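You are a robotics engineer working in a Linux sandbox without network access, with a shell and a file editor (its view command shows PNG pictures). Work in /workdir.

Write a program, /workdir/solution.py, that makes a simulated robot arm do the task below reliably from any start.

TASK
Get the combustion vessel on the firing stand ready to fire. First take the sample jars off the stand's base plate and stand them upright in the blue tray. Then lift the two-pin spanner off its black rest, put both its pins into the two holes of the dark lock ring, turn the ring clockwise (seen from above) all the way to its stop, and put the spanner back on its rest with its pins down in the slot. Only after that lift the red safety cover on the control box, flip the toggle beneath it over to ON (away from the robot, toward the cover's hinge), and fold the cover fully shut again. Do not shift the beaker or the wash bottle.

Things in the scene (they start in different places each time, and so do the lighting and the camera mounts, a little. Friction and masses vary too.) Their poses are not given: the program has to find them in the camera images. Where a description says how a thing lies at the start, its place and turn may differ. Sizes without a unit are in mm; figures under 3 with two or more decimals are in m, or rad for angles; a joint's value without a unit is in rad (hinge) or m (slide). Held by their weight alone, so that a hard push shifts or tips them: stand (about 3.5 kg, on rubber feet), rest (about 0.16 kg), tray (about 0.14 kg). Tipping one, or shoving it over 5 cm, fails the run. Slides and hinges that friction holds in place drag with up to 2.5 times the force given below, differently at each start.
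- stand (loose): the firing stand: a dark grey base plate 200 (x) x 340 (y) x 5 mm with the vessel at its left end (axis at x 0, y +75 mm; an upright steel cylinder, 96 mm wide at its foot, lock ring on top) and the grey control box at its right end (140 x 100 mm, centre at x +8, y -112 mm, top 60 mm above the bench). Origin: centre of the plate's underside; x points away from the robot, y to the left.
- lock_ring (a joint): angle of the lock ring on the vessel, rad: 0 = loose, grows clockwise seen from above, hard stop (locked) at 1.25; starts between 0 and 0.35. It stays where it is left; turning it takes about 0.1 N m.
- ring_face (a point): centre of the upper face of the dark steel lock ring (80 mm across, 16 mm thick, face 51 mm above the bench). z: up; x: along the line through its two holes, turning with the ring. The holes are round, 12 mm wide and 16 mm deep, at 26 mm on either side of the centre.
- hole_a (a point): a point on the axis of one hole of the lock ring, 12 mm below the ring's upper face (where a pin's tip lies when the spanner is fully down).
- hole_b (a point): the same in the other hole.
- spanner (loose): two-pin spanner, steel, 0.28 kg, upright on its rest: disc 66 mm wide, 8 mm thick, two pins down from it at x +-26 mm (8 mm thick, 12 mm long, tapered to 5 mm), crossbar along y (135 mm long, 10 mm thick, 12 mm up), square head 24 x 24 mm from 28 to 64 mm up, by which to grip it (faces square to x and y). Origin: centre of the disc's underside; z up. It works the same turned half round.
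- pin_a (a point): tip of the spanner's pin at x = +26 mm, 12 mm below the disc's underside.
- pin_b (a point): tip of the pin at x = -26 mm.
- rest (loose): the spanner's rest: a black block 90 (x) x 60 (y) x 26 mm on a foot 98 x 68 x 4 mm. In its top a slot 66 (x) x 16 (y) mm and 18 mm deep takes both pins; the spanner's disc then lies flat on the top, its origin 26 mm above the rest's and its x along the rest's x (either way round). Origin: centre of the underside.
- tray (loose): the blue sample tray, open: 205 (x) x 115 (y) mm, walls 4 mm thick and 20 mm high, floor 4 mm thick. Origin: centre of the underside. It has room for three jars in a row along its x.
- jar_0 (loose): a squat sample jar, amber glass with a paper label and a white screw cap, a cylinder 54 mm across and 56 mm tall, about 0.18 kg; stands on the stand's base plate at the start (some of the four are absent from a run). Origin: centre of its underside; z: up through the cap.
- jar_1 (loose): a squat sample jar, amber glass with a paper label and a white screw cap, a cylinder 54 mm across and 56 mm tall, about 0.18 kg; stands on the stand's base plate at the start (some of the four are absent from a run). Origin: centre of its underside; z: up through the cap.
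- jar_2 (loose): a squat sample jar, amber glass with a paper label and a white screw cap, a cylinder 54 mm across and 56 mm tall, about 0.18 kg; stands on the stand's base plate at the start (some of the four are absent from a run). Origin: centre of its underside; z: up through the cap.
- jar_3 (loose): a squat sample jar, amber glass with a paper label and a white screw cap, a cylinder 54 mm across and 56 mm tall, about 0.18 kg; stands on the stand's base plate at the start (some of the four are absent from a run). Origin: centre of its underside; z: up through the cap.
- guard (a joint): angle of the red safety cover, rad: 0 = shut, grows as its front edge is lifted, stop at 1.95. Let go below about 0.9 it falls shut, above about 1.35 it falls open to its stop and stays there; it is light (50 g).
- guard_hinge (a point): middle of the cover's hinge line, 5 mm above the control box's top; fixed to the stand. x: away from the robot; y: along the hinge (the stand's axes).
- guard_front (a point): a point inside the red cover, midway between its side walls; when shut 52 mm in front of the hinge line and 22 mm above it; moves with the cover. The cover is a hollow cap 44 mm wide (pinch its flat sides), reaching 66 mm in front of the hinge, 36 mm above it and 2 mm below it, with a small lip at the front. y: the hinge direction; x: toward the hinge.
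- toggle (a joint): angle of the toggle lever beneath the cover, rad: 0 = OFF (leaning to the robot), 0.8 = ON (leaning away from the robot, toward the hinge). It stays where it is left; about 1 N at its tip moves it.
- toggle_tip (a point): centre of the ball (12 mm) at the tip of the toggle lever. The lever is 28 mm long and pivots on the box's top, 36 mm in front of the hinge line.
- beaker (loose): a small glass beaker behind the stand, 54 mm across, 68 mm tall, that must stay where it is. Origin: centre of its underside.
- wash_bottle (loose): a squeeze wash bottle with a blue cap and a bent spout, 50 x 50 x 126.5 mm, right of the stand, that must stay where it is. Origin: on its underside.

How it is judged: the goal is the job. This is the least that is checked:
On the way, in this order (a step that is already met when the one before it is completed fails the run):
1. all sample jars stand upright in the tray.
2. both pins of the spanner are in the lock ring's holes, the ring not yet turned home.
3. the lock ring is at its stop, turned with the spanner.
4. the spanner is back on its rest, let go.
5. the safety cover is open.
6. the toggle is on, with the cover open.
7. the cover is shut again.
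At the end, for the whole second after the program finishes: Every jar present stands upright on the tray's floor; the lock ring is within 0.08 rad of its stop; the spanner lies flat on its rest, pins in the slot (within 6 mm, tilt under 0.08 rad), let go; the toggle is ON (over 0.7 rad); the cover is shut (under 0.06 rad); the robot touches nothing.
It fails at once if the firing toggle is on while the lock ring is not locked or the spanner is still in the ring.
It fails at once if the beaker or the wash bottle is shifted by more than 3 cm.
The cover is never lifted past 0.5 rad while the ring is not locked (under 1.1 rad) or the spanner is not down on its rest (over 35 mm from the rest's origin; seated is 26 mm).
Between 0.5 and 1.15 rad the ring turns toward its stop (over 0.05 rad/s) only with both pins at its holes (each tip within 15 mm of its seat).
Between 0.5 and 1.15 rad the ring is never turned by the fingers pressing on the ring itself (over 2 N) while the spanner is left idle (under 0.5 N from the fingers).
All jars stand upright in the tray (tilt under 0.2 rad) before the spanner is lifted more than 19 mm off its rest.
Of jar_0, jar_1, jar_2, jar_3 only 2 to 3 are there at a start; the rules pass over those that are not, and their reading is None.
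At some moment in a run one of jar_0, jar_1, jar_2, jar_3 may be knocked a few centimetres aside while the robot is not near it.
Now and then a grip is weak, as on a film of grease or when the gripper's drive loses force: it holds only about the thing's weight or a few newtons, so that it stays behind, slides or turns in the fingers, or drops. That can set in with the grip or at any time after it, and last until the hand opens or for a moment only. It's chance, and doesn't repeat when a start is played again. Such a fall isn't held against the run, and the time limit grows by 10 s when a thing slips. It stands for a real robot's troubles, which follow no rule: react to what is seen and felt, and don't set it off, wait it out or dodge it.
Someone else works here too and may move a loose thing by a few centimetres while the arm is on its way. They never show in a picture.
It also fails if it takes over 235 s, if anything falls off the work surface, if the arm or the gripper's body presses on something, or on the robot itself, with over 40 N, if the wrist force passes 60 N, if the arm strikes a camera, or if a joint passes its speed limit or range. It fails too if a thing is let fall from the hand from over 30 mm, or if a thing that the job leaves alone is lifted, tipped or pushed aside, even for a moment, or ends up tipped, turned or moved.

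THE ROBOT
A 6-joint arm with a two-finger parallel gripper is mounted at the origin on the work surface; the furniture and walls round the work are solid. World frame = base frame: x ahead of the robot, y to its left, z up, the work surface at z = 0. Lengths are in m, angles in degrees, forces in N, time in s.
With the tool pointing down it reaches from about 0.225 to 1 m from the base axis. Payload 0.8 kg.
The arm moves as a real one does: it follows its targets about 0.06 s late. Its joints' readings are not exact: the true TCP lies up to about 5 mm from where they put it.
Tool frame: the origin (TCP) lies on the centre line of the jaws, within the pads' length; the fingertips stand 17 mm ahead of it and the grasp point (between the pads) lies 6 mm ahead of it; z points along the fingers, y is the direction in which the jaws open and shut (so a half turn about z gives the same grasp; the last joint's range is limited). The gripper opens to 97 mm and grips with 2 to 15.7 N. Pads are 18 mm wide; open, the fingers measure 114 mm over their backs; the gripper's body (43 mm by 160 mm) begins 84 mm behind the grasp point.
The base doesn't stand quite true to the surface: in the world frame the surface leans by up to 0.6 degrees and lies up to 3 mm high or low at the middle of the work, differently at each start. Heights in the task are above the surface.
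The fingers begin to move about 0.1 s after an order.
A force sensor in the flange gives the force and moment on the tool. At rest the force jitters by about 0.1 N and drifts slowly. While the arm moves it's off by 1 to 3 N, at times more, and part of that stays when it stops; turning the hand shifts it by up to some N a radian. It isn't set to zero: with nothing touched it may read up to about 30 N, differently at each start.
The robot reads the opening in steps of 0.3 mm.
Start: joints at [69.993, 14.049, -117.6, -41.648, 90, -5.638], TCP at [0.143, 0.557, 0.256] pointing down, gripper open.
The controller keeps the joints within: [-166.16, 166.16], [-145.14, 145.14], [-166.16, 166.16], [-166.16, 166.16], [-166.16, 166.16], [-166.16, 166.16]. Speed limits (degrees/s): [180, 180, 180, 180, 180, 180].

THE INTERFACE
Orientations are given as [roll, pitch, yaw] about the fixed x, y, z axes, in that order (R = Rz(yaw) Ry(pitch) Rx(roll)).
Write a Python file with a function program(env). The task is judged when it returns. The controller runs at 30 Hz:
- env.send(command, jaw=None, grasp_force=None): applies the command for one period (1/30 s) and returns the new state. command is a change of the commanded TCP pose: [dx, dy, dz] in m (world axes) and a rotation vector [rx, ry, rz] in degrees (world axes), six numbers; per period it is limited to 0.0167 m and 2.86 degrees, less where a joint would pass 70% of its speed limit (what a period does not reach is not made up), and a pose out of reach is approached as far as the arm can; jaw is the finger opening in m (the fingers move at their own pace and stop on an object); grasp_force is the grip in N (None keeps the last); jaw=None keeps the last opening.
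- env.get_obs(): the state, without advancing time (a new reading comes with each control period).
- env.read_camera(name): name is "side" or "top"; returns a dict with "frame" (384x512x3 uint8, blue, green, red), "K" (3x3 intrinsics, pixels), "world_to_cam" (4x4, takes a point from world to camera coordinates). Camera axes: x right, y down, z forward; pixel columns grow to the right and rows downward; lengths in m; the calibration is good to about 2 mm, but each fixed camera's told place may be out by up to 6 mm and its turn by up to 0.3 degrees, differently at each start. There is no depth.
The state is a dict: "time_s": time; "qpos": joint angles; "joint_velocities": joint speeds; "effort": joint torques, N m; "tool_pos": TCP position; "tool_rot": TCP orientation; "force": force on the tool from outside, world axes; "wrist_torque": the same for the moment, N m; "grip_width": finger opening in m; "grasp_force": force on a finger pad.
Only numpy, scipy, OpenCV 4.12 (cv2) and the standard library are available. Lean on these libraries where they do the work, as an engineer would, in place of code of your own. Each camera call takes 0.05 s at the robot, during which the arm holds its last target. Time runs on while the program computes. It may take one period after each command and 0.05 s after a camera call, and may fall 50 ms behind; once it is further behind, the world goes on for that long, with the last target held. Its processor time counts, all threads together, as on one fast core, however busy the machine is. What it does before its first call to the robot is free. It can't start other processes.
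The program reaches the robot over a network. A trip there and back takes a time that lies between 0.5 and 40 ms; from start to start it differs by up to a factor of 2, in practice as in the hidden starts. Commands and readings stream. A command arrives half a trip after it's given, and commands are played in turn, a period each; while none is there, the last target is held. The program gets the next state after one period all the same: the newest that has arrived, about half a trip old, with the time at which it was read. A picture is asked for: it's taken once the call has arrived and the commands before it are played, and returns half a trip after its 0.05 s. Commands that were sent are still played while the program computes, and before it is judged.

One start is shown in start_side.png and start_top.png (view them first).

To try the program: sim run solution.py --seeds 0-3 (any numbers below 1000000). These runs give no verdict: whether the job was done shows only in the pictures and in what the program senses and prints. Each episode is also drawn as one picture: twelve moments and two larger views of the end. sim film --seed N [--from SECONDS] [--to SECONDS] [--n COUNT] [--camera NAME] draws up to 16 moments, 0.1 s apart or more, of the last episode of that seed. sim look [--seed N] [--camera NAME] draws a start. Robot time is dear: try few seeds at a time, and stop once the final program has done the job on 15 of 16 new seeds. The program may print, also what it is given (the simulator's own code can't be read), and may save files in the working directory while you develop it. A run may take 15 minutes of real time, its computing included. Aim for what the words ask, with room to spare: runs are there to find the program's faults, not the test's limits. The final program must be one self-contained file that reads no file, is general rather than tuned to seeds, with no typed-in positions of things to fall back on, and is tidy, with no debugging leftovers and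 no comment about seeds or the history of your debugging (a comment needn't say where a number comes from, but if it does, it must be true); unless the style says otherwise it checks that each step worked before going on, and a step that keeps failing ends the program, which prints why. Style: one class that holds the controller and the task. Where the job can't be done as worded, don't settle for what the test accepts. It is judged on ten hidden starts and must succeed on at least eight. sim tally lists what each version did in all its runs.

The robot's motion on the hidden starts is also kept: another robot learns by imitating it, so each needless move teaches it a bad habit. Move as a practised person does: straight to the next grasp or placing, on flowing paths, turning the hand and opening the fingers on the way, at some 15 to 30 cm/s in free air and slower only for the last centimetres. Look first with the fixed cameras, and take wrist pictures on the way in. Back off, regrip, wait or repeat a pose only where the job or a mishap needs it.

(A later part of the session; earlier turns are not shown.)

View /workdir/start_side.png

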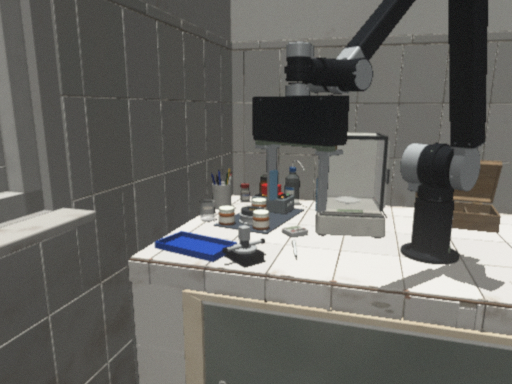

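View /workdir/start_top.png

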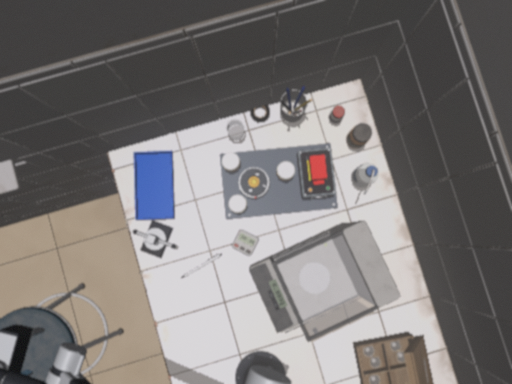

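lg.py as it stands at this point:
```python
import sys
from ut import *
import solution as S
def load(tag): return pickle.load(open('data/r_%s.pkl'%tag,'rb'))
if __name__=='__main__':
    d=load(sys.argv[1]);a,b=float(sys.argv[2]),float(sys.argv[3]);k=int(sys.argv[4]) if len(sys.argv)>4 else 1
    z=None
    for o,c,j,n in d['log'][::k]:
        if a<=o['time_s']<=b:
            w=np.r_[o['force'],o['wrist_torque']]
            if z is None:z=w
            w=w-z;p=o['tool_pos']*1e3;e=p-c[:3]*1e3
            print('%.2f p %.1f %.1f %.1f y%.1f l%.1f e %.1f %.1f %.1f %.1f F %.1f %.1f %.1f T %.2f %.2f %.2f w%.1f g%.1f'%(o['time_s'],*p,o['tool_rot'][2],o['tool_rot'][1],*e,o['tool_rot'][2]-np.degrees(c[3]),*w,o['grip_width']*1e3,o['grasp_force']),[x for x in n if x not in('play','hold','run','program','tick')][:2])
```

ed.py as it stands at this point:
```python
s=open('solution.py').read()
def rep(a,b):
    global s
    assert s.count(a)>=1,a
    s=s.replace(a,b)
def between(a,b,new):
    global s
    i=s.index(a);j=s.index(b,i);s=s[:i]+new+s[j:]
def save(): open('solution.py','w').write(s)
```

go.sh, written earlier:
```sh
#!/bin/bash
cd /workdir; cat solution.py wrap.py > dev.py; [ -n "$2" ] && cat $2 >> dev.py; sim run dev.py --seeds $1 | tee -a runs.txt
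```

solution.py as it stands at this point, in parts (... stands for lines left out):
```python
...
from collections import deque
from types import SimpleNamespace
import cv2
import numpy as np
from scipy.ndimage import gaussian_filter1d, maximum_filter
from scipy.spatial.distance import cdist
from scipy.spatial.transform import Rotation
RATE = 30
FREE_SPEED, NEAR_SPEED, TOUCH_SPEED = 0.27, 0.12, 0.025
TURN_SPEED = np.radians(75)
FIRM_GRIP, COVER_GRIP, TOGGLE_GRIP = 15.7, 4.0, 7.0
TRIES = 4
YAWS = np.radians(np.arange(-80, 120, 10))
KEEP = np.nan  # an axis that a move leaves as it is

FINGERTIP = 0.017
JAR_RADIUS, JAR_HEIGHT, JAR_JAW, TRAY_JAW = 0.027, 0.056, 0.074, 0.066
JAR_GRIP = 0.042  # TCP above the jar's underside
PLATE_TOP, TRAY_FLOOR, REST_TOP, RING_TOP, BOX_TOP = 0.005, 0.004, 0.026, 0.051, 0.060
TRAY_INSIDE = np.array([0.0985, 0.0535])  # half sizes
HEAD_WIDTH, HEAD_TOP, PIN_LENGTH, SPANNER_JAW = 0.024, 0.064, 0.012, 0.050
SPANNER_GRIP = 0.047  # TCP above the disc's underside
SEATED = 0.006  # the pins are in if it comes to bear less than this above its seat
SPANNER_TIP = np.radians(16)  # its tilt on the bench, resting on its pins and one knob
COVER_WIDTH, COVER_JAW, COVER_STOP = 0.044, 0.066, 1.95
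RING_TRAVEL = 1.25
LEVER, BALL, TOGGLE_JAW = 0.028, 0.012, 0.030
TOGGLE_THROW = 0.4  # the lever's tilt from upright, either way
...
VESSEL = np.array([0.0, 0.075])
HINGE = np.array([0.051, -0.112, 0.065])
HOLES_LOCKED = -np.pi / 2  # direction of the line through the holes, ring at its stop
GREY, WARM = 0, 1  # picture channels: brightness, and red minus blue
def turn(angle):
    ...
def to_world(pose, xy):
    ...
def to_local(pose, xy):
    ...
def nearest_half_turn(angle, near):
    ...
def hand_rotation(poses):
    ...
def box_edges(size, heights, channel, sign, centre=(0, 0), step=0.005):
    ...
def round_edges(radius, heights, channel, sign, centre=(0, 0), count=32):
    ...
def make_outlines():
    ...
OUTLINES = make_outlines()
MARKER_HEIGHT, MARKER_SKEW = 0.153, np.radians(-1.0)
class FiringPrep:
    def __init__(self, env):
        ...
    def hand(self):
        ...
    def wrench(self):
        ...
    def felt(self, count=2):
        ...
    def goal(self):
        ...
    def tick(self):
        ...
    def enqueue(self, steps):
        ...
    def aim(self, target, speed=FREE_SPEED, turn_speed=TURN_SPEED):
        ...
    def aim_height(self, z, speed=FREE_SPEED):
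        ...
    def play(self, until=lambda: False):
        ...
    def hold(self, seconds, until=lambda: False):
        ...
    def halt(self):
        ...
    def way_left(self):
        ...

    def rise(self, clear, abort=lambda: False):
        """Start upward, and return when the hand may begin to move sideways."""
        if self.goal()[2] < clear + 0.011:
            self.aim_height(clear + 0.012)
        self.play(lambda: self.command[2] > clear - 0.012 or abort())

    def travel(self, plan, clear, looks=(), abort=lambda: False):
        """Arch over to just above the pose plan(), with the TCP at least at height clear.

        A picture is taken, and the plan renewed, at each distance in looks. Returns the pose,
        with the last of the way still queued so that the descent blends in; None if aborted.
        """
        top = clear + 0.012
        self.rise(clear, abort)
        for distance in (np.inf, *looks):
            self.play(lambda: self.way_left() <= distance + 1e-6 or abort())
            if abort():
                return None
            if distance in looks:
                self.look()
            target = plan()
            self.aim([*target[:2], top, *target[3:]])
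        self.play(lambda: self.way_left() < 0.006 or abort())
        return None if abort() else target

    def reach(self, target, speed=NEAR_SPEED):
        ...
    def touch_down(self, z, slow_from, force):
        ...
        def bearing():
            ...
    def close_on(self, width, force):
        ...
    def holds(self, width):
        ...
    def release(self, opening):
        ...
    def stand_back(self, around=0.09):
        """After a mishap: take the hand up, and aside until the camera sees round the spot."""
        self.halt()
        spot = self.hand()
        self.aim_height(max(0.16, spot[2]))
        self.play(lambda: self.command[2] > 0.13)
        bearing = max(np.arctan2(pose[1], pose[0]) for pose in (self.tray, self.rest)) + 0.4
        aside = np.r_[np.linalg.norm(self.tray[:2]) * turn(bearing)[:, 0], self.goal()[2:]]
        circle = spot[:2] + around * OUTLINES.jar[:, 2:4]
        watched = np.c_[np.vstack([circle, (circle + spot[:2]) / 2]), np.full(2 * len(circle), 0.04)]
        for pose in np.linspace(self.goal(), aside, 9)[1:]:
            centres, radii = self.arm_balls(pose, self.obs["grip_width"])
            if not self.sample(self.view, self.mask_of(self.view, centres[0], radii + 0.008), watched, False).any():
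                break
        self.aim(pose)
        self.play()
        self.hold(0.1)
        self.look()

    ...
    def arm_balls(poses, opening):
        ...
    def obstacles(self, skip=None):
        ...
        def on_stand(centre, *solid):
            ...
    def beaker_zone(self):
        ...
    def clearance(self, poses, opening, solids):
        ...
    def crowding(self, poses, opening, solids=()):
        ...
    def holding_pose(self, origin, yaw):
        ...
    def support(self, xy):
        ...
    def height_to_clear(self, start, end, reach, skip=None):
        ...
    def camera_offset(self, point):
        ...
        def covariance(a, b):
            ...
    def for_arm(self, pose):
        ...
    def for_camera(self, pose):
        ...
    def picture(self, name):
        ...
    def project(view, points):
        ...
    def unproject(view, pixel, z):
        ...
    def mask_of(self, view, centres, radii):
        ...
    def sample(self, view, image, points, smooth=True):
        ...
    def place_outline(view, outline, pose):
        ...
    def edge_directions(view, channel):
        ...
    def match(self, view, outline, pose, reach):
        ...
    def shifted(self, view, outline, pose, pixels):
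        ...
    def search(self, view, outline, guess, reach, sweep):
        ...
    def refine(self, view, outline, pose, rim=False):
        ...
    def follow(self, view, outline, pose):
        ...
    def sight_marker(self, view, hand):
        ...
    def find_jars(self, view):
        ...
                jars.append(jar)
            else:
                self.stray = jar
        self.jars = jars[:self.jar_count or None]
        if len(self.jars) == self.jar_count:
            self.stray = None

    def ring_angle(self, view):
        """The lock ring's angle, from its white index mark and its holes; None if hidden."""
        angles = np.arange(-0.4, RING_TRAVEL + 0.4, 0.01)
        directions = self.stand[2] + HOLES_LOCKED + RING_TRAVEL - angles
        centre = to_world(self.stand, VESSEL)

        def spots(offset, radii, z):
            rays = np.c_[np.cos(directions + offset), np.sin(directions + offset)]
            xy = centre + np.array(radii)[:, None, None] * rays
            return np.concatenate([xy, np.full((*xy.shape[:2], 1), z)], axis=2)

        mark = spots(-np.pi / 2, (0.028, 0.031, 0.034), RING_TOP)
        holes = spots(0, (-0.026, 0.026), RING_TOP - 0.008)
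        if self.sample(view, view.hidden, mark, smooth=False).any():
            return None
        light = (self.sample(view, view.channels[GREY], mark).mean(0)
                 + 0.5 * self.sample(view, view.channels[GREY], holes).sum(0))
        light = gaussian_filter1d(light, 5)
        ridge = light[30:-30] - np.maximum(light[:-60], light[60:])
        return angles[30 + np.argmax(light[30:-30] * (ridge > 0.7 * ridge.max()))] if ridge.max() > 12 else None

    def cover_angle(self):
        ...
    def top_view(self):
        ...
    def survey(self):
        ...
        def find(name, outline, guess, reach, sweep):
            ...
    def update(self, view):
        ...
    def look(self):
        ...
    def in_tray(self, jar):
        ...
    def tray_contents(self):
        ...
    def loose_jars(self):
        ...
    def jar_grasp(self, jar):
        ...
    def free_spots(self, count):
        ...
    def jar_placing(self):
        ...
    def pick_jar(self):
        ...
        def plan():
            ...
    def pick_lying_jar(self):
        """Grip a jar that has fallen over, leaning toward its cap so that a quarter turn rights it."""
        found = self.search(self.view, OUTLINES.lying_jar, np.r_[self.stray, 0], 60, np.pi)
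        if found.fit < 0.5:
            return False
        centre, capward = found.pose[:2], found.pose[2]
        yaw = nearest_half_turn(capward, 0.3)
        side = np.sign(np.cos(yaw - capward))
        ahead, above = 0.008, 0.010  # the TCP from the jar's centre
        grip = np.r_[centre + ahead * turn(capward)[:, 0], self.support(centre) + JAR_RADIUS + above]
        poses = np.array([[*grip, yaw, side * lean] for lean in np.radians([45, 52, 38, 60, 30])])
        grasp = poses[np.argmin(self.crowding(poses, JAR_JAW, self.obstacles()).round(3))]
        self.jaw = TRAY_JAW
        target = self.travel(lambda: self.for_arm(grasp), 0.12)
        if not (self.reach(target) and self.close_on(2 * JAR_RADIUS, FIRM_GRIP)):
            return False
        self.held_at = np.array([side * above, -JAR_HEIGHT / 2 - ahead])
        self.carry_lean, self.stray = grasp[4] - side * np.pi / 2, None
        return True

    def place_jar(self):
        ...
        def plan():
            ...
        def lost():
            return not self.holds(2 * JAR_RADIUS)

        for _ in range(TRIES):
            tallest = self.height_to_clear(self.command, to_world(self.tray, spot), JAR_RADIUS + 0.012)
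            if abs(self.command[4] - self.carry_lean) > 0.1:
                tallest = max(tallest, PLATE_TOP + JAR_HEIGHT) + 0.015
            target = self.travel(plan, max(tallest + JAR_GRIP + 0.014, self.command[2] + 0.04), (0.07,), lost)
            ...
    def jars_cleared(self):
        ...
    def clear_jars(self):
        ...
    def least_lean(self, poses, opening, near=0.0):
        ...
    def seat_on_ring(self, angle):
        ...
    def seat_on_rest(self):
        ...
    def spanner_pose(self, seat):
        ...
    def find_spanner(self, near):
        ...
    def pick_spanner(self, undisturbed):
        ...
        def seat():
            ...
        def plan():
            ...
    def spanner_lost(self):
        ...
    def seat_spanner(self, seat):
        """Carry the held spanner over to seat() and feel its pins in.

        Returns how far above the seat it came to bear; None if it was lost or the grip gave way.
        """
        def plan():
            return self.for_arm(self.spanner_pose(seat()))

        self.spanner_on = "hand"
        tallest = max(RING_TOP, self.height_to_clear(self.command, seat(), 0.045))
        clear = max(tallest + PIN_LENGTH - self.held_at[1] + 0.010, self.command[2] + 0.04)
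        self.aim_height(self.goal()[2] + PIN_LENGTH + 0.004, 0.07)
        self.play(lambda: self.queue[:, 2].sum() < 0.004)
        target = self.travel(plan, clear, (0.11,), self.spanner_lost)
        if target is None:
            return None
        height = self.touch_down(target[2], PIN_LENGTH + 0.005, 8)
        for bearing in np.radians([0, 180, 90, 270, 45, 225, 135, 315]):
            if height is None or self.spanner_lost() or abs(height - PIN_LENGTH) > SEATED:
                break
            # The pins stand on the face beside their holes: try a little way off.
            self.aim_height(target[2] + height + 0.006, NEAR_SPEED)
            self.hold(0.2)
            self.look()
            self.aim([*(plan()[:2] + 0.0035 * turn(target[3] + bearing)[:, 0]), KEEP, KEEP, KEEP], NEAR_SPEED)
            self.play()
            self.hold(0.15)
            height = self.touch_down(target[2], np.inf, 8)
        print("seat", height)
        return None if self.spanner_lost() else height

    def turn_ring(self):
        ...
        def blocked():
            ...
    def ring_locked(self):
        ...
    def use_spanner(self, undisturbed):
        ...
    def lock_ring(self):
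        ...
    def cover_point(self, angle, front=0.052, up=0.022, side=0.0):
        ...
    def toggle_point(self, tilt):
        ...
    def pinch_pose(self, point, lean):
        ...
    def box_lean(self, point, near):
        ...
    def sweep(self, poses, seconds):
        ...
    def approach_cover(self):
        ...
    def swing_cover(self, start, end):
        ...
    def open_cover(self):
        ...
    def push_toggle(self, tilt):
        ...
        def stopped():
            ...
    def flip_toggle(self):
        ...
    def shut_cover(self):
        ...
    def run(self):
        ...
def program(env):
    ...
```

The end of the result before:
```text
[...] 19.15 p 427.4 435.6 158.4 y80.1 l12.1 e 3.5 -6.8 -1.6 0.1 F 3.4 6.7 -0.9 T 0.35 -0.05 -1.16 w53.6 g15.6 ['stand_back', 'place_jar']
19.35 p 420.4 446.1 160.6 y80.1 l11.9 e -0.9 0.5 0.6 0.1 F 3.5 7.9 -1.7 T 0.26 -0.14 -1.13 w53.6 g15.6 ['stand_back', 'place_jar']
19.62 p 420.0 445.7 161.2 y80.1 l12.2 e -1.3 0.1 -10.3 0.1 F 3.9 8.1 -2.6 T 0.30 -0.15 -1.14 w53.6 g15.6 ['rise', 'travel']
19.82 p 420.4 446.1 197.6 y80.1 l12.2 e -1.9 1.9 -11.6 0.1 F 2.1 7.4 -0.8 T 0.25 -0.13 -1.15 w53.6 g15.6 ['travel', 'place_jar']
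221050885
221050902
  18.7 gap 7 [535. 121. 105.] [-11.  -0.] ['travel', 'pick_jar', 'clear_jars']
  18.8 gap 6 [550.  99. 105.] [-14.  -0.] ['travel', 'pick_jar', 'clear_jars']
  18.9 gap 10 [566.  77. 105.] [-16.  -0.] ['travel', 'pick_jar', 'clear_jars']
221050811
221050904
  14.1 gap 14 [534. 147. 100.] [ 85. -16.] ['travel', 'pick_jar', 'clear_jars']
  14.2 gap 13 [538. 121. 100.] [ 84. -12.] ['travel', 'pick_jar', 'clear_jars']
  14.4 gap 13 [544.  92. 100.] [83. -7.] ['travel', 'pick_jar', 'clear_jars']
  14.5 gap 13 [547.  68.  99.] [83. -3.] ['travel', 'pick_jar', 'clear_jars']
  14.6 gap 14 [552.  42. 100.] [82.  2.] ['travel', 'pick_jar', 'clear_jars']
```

```bash
cd /workdir && cat a12.py; cat > a15.py <<'E'
from lg import *
from off import Env
L=[]
for tag in sys.argv[1:]:
    d=load(tag)
    i=[k for k,l in enumerate(d['log']) if 'pick_lying_jar' in l[3]]
    if not i: print(tag,'none'); continue
    p=[p for p in d['pics'] if p['i']<=i[0] and 'jars' in p][-1]
    r=S.FiringPrep(Env(p['obs'],p['cam']));r.sightings=d['sight'];r.stand,r.tray,r.rest=p['stand'],p['tray'],p['rest']
    v=r.top_view()
    st=[l[0]['tool_pos'] for l in d['log'][:i[0]] if 'place_jar' in l[3]][-1]
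    f=r.search(v,S.OUTLINES.lying_jar,np.r_[st[:2],0],60,np.pi);print(tag,f)
    g=r.search(v,S.OUTLINES.lying_jar,f.pose+(0,0,np.pi),6,0.3);print('  ',g)
    xs=np.arange(-.034,.035,.002)
    pts=np.array([[[*S.to_world(f.pose,(x,y)),.027+np.sqrt(.027**2-y*y)] for x in xs] for y in (-.01,0,.01)])
    print(r.sample(v,v.channels[0],pts).mean(0).round().astype(int));print(r.sample(v,v.channels[1],pts).mean(0).round().astype(int))
    u=r.project(v,np.r_[f.pose[:2],.04]).astype(int);im=cv2.resize(v.frame[u[1]-30:u[1]+30,u[0]-30:u[0]+30],None,fx=8,fy=8,interpolation=cv2.INTER_CUBIC)
    a=(r.project(v,pts[1,[0,-1]])-u+30.5)*8;cv2.arrowedLine(im,tuple(a[0].astype(int).tolist()),tuple(a[1].astype(int).tolist()),(0,255,0),1);L.append(im)
cv2.imwrite('t.png',np.hstack(L))
E
cat off.py | head -20; python3 a15.py 221050885 221050902 221050811 221050904
```

View /workdir/t.png

```text
from lg import *
from off import Env
def mk(tag):
    d=load(tag);p=d['pics'][-2];q=[x for x in d['pics'] if 'stand' in x][-1]
    r=S.FiringPrep(Env(p['obs'],p['cam'],d['pics'][-1]['cam']));r.sightings=list(d['sight']);r.stand,r.tray,r.rest=q['stand'],q['tray'],q['rest'];r.fixtures=d['fix'];r.top_view();return r,p['cam']
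if __name__=='__main__':
  L=[]
  for tag,pts in (('220236839',[(95,118)]),('220236524',[(105,116),(97,203)]),('220236289',[(157,243)]),('220236490',[(122,175)]),('220349647',[(160,137)]),('220349757',[(175,138)]),('220349544',[(190,197)]),('220350219',[(185,187)])):
    r,c=mk(tag)
    for u in pts:
        xy=back(c,(u[0]/1.85+115,u[1]/1.85+105),.04);L.append(cross(rect(c,np.r_[xy,.045],0,.06,.075,.00025)));print(tag,xy)
    v=r.view;ce=np.r_[(r.stand[:2]+r.tray[:2])/2,0];sc=r.match(v,S.OUTLINES.jar,ce,100)
    for px in np.argwhere((sc==S.maximum_filter(sc,9))&(sc>.35)):
        f=r.refine(v,S.OUTLINES.jar,r.shifted(v,S.OUTLINES.jar,ce,px[::-1]-100))
        disc=np.c_[S.to_world(f.pose,np.vstack([k*S.OUTLINES.jar[:,:2] for k in (.3,.65)])),np.full(64,.06)];w=r.sample(v,v.channels[1],disc);g=r.sample(v,v.channels[0],disc)
        rim=np.c_[S.to_world(f.pose,1.04*S.OUTLINES.jar[:,:2]),np.full(32,.04)];w2=np.sort(r.sample(v,v.channels[1],rim))[-6:].mean()
        if f.fit>.4 and np.median(g)>95 and f.firm:print('     ',f.pose[:2].round(3),'sc %.2f fit %.2f warmspread %.0f greyspread %.0f amber %.0f'%(sc[tuple(px)],f.fit,np.ptp(w),np.ptp(g),w2-np.median(w)))
  cv2.imwrite('t.png',grid(L,3))
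from ut import *
import solution as S, time
class Env:
    def __init__(s,o,t,side=None): s.o,s.t,s.s=o,t,side
    def get_obs(s): return s.o
    def read_camera(s,n): return s.t if n=='top' else s.s
def draw(r,k=2):
    v=r.view;im=v.frame.copy();im[v.hidden>0]=im[v.hidden>0]//2+np.array([0,60,0],np.uint8);im=cv2.resize(im,None,fx=k,fy=k,interpolation=cv2.INTER_CUBIC)
    O=S.OUTLINES
    for m,p in [(O.stand,r.stand),(O.tray,r.tray),(O.rest,r.rest)]+[(O.jar,np.r_[j[:2],0]) for j in r.jars]:
        for u in r.project(v,r.place_outline(v,m,p)[0]): cv2.circle(im,tuple(np.rint((u+.5)*k-.5).astype(int)),1,(0,0,255),-1)
    for p,h,c,z in r.fixtures:
        q=S.to_world(p,np.array([[1,1],[1,-1],[-1,-1],[-1,1]])*h);cv2.polylines(im,[np.rint((r.project(v,np.c_[q,[z*(z<1)]*4])+.5)*k).astype(np.int32)],True,(0,255,255))
    return im[int(70*k):int(360*k),int(90*k):int(430*k)]
if __name__=='__main__':
    L=[]
    for d in starts():
        r=S.FiringPrep(Env(d['obs'],d['top'][0],d['side'][0]));t=time.process_time()
        try:r.survey()
        except RuntimeError as e: print(e);continue
221050885 namespace(pose=array([0.5095, 0.2597, 1.641 ]), seen=np.float64(1.0), fit=np.float64(0.8214285714285714), firm=np.True_)
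   namespace(pose=array([0.5089, 0.2712, 4.7803]), seen=np.float64(1.0), fit=np.float64(0.7142857142857143), firm=np.True_)
[ 84  78  76  79  85  99 120 148 173 189 196 199 199 199 197 192 180 156 127 102  88  94 115 144 169 184 191 192 186 171 145 117  98  93  97]
[  1  40  67  78  76  64  46  30  17  10   7   5   6   6   6   8  13  23  38  53  57  45  27  13   5   2   0   0  -1  -4 -10 -17 -19 -14  -6]
221050902 none
221050811 namespace(pose=array([0.5536, 0.2776, 1.5165]), seen=np.float64(1.0), fit=np.float64(0.6785714285714286), firm=np.True_)
   namespace(pose=array([0.5542, 0.2889, 4.6797]), seen=np.float64(1.0), fit=np.float64(0.4107142857142857), firm=np.False_)
[ 57  57  66  82 102 125 157 189 214 228 232 233 233 233 232 228 214 189 156 126 111 116 139 171 203 223 230 232 230 222 206 183 165 152 144]
[   2   34   61   78   82   73   53   30   12    2    0   -1   -1   -1   -1    2   10   28   52   73   81   68   43   21    7    1    0   -1   -4  -14  -40  -79 -114 -139 -147]
221050904 namespace(pose=array([ 0.5267,  0.2004, -1.6419]), seen=np.float64(1.0), fit=np.float64(0.625), firm=np.False_)
   namespace(pose=array([0.5276, 0.2201, 1.4906]), seen=np.float64(1.0), fit=np.float64(0.5892857142857143), firm=np.False_)
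[126 121 112 102  96 102 121 145 166 178 183 185 185 185 184 177 162 138 111  88  76  82 104 133 158 173 182 184 179 165 145 125 116 120 128]
[ 7 13 27 43 56 56 44 31 21 17 15 14 14 14 15 17 22 32 44 54 56 46 31 21 16 14 13 12 12 11 10  8  7  6  7]
```

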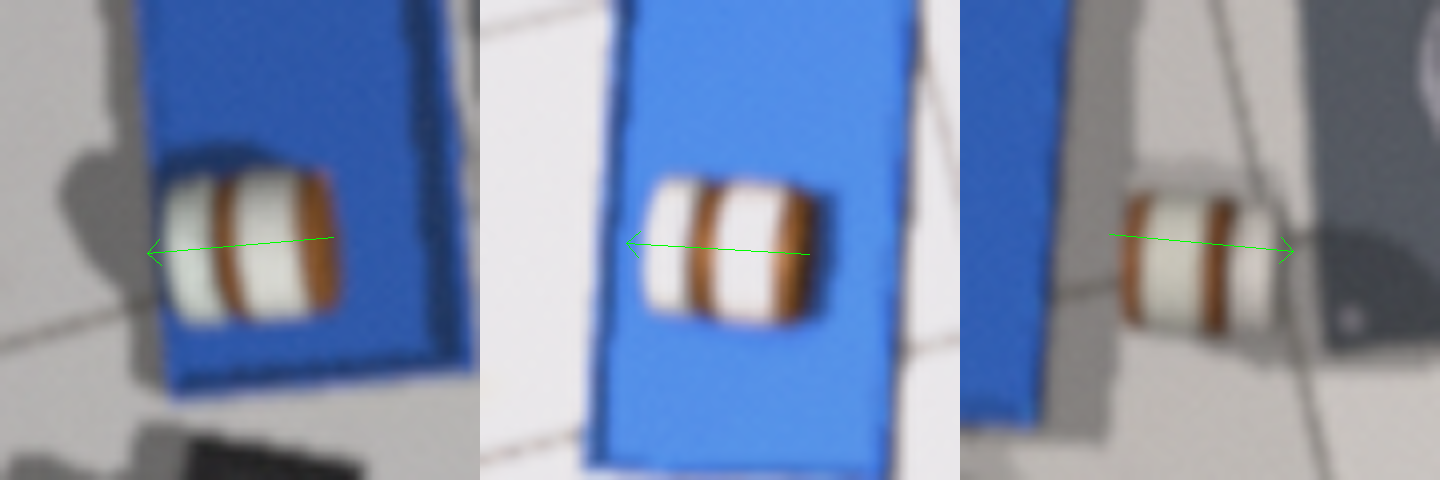

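```bash
cd /workdir && cat > e1.py <<'E'
from ed import *
rep('''            target = plan()
            self.aim([*target[:2], top, *target[3:]])
''','''            target = plan()
            if distance == np.inf:
                top = self.passing_height(target, top)
            self.aim([*target[:2], top, *target[3:]])
''')
rep('''    def travel(self, plan''','''    def passing_height(self, target, lowest):
        """Climb on, if need be, to where the arm clears the fixtures all the way to target."""
        way = np.linspace(self.for_camera(self.command), self.for_camera(target), 12)[1:]
        for height in lowest + np.arange(0, 0.07, 0.01):
            way[:, 2] = height
            gaps = self.clearance(way, JAR_JAW, self.fixtures)
            if gaps.min() > min(0.016, gaps[-1] - 0.001):
                break
        if height > max(lowest, self.goal()[2]):
            self.aim_height(height, NEAR_SPEED)
        return height

    def travel(self, plan''')
rep('''        aside = np.r_[np.linalg.norm(self.tray[:2]) * turn(bearing)[:, 0], self.goal()[2:]]
''','''        aside = np.r_[np.linalg.norm(self.tray[:2]) * turn(bearing)[:, 0], self.goal()[2:]]
        if self.jaw == 0:  # what is held stays over the bench
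            aside[:2] = self.stand[:2]
''')
rep('''        found = self.search(self.view, OUTLINES.lying_jar, np.r_[self.stray, 0], 60, np.pi)
        if found.fit < 0.5:
            return False
        centre, capward = found.pose[:2], found.pose[2]
''','''        pose = self.find_lying_jar(self.view)
        if pose is None:
            return False
        centre, capward = pose[:2], pose[2]
''')
rep('''    def ring_angle(self, view):''','''    def find_lying_jar(self, view):
        """The pose of the stray jar if it lies on its side, with x toward its cap."""
        found = self.search(view, OUTLINES.lying_jar, np.r_[self.stray, 0], 60, np.pi)
        if found.fit < 0.5:
            return None
        # The label has an amber band on either side; the cap is beyond the one where it looks like the label.
        across = np.linspace(-0.032, 0.032, 17)
        heights = JAR_RADIUS + np.sqrt(np.maximum(JAR_RADIUS ** 2 - across ** 2, 0))
        base, label, cap = (self.sample(view, view.channels[GREY],
                                        np.c_[to_world(found.pose, np.c_[x + 0 * across, across]), heights])
                            for x in JAR_LABEL + np.array([-0.029, 0, 0.029]))
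        if abs(cap - label).sum() < abs(base - label).sum():
            return found.pose
        return np.r_[to_world(found.pose, (2 * JAR_LABEL, 0)), found.pose[2] + np.pi]

    def ring_angle(self, view):''')
rep('''JAR_GRIP = 0.042  # TCP above the jar's underside
''','''JAR_GRIP = 0.042  # TCP above the jar's underside
JAR_LABEL = -0.010  # the middle of its label from its centre, toward the cap
''')
rep('max(tallest + JAR_GRIP + 0.014, self.command[2] + 0.04)','max(tallest + JAR_GRIP + 0.014, min(self.command[2] + 0.04, 0.13))')
rep('self.held_at[1] + 0.010, self.command[2] + 0.04)','self.held_at[1] + 0.010, min(self.command[2] + 0.04, 0.14))')
save()
E
python3 e1.py; cat >> a15.py <<'E'
E
sed -i 's|^    xs=np.arange|    for dx in (0,.01,.02):\n        r.stray=st[:2]+(0,dx);print("   ",r.find_lying_jar(v))\n    xs=np.arange|' a15.py; python3 a15.py 221050885 221050811 221050904 | grep -v '^\[' ; ./go.sh 24-27 i_sp.py
```

```text
221050885 namespace(pose=array([0.5095, 0.2597, 1.641 ]), seen=np.float64(1.0), fit=np.float64(0.8214285714285714), firm=np.True_)
   namespace(pose=array([0.5089, 0.2712, 4.7803]), seen=np.float64(1.0), fit=np.float64(0.7142857142857143), firm=np.True_)
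    [0.5095 0.2597 1.641 ]
    [0.5095 0.2597 1.6424]
    [0.5096 0.2597 1.6424]
221050811 namespace(pose=array([0.5536, 0.2776, 1.5165]), seen=np.float64(1.0), fit=np.float64(0.6785714285714286), firm=np.True_)
   namespace(pose=array([0.5542, 0.2889, 4.6797]), seen=np.float64(1.0), fit=np.float64(0.4107142857142857), firm=np.False_)
    [0.5536 0.2776 1.5165]
    [0.5536 0.2775 1.5102]
    [0.5536 0.2775 1.5132]
221050904 namespace(pose=array([ 0.5267,  0.2004, -1.6419]), seen=np.float64(1.0), fit=np.float64(0.625), firm=np.False_)
   namespace(pose=array([0.5276, 0.2201, 1.4906]), seen=np.float64(1.0), fit=np.float64(0.5892857142857143), firm=np.False_)
    [ 0.5267  0.2004 -1.6419]
    [ 0.5267  0.2005 -1.6414]
    [ 0.5267  0.2004 -1.6432]
seed 24: ran (49.7 s, 0.34 s of it while the program computed)
  peaks (forces smoothed over 0.04 s; joint_speed as a share of its limit): {'wrist_N': 15.36, 'joint_speed': 0.47}; upsets: ['tray was moved 35 mm at 1.1 s', 'jar_1 knocked at 27.1 s']
  printed:
    DROP sp 17.1 [0.574 0.266 0.134]
    seat -1.4714154508904675e-05
    seat -0.0018859171624815985
    stop True -0.08088004452977793
    seat -0.00016471595216425994
    toggle True 0.02361807579962912
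    log 221307109
seed 25: ran (31.62 s, 0.21 s of it while the program computed)
  peaks (forces smoothed over 0.04 s; joint_speed as a share of its limit): {'wrist_N': 18.87, 'joint_speed': 0.44}
  printed:
    DROP sp 23.1 [0.574 0.201 0.132]
    Stopped: the spanner is lost, or lies where it cannot be gripped
    log 221307183
seed 26: ran (19.77 s, 0.24 s of it while the program computed)
  peaks (forces smoothed over 0.04 s; joint_speed as a share of its limit): {'wrist_N': 11.52, 'joint_speed': 0.38}
  printed:
    DROP sp 16.2 [0.389 0.292 0.135]
    Stopped: the spanner is lost, or lies where it cannot be gripped
    log 221306675
seed 27: stopped at 28.99 s: the arm or the gripper's body pressed on something with over 40 N (arm forearm on balance_c10) (28.99 s, 0.26 s of it while the program computed)
  peaks (forces smoothed over 0.04 s; joint_speed as a share of its limit): {'wrist_N': 13.02, 'joint_speed': 0.58}; upsets: ['tray was moved 32 mm at 1.6 s']
  printed:
    DROP sp 16.1 [0.528 0.116 0.146]
    log 221307041
seed 24 drawn, picture: /workdir/pics/film_50_24.png
seed 25 drawn, picture: /workdir/pics/film_50_25.png
seed 26 drawn, picture: /workdir/pics/film_50_26.png
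seed 27 drawn, picture: /workdir/pics/film_50_27.png
4 run
```

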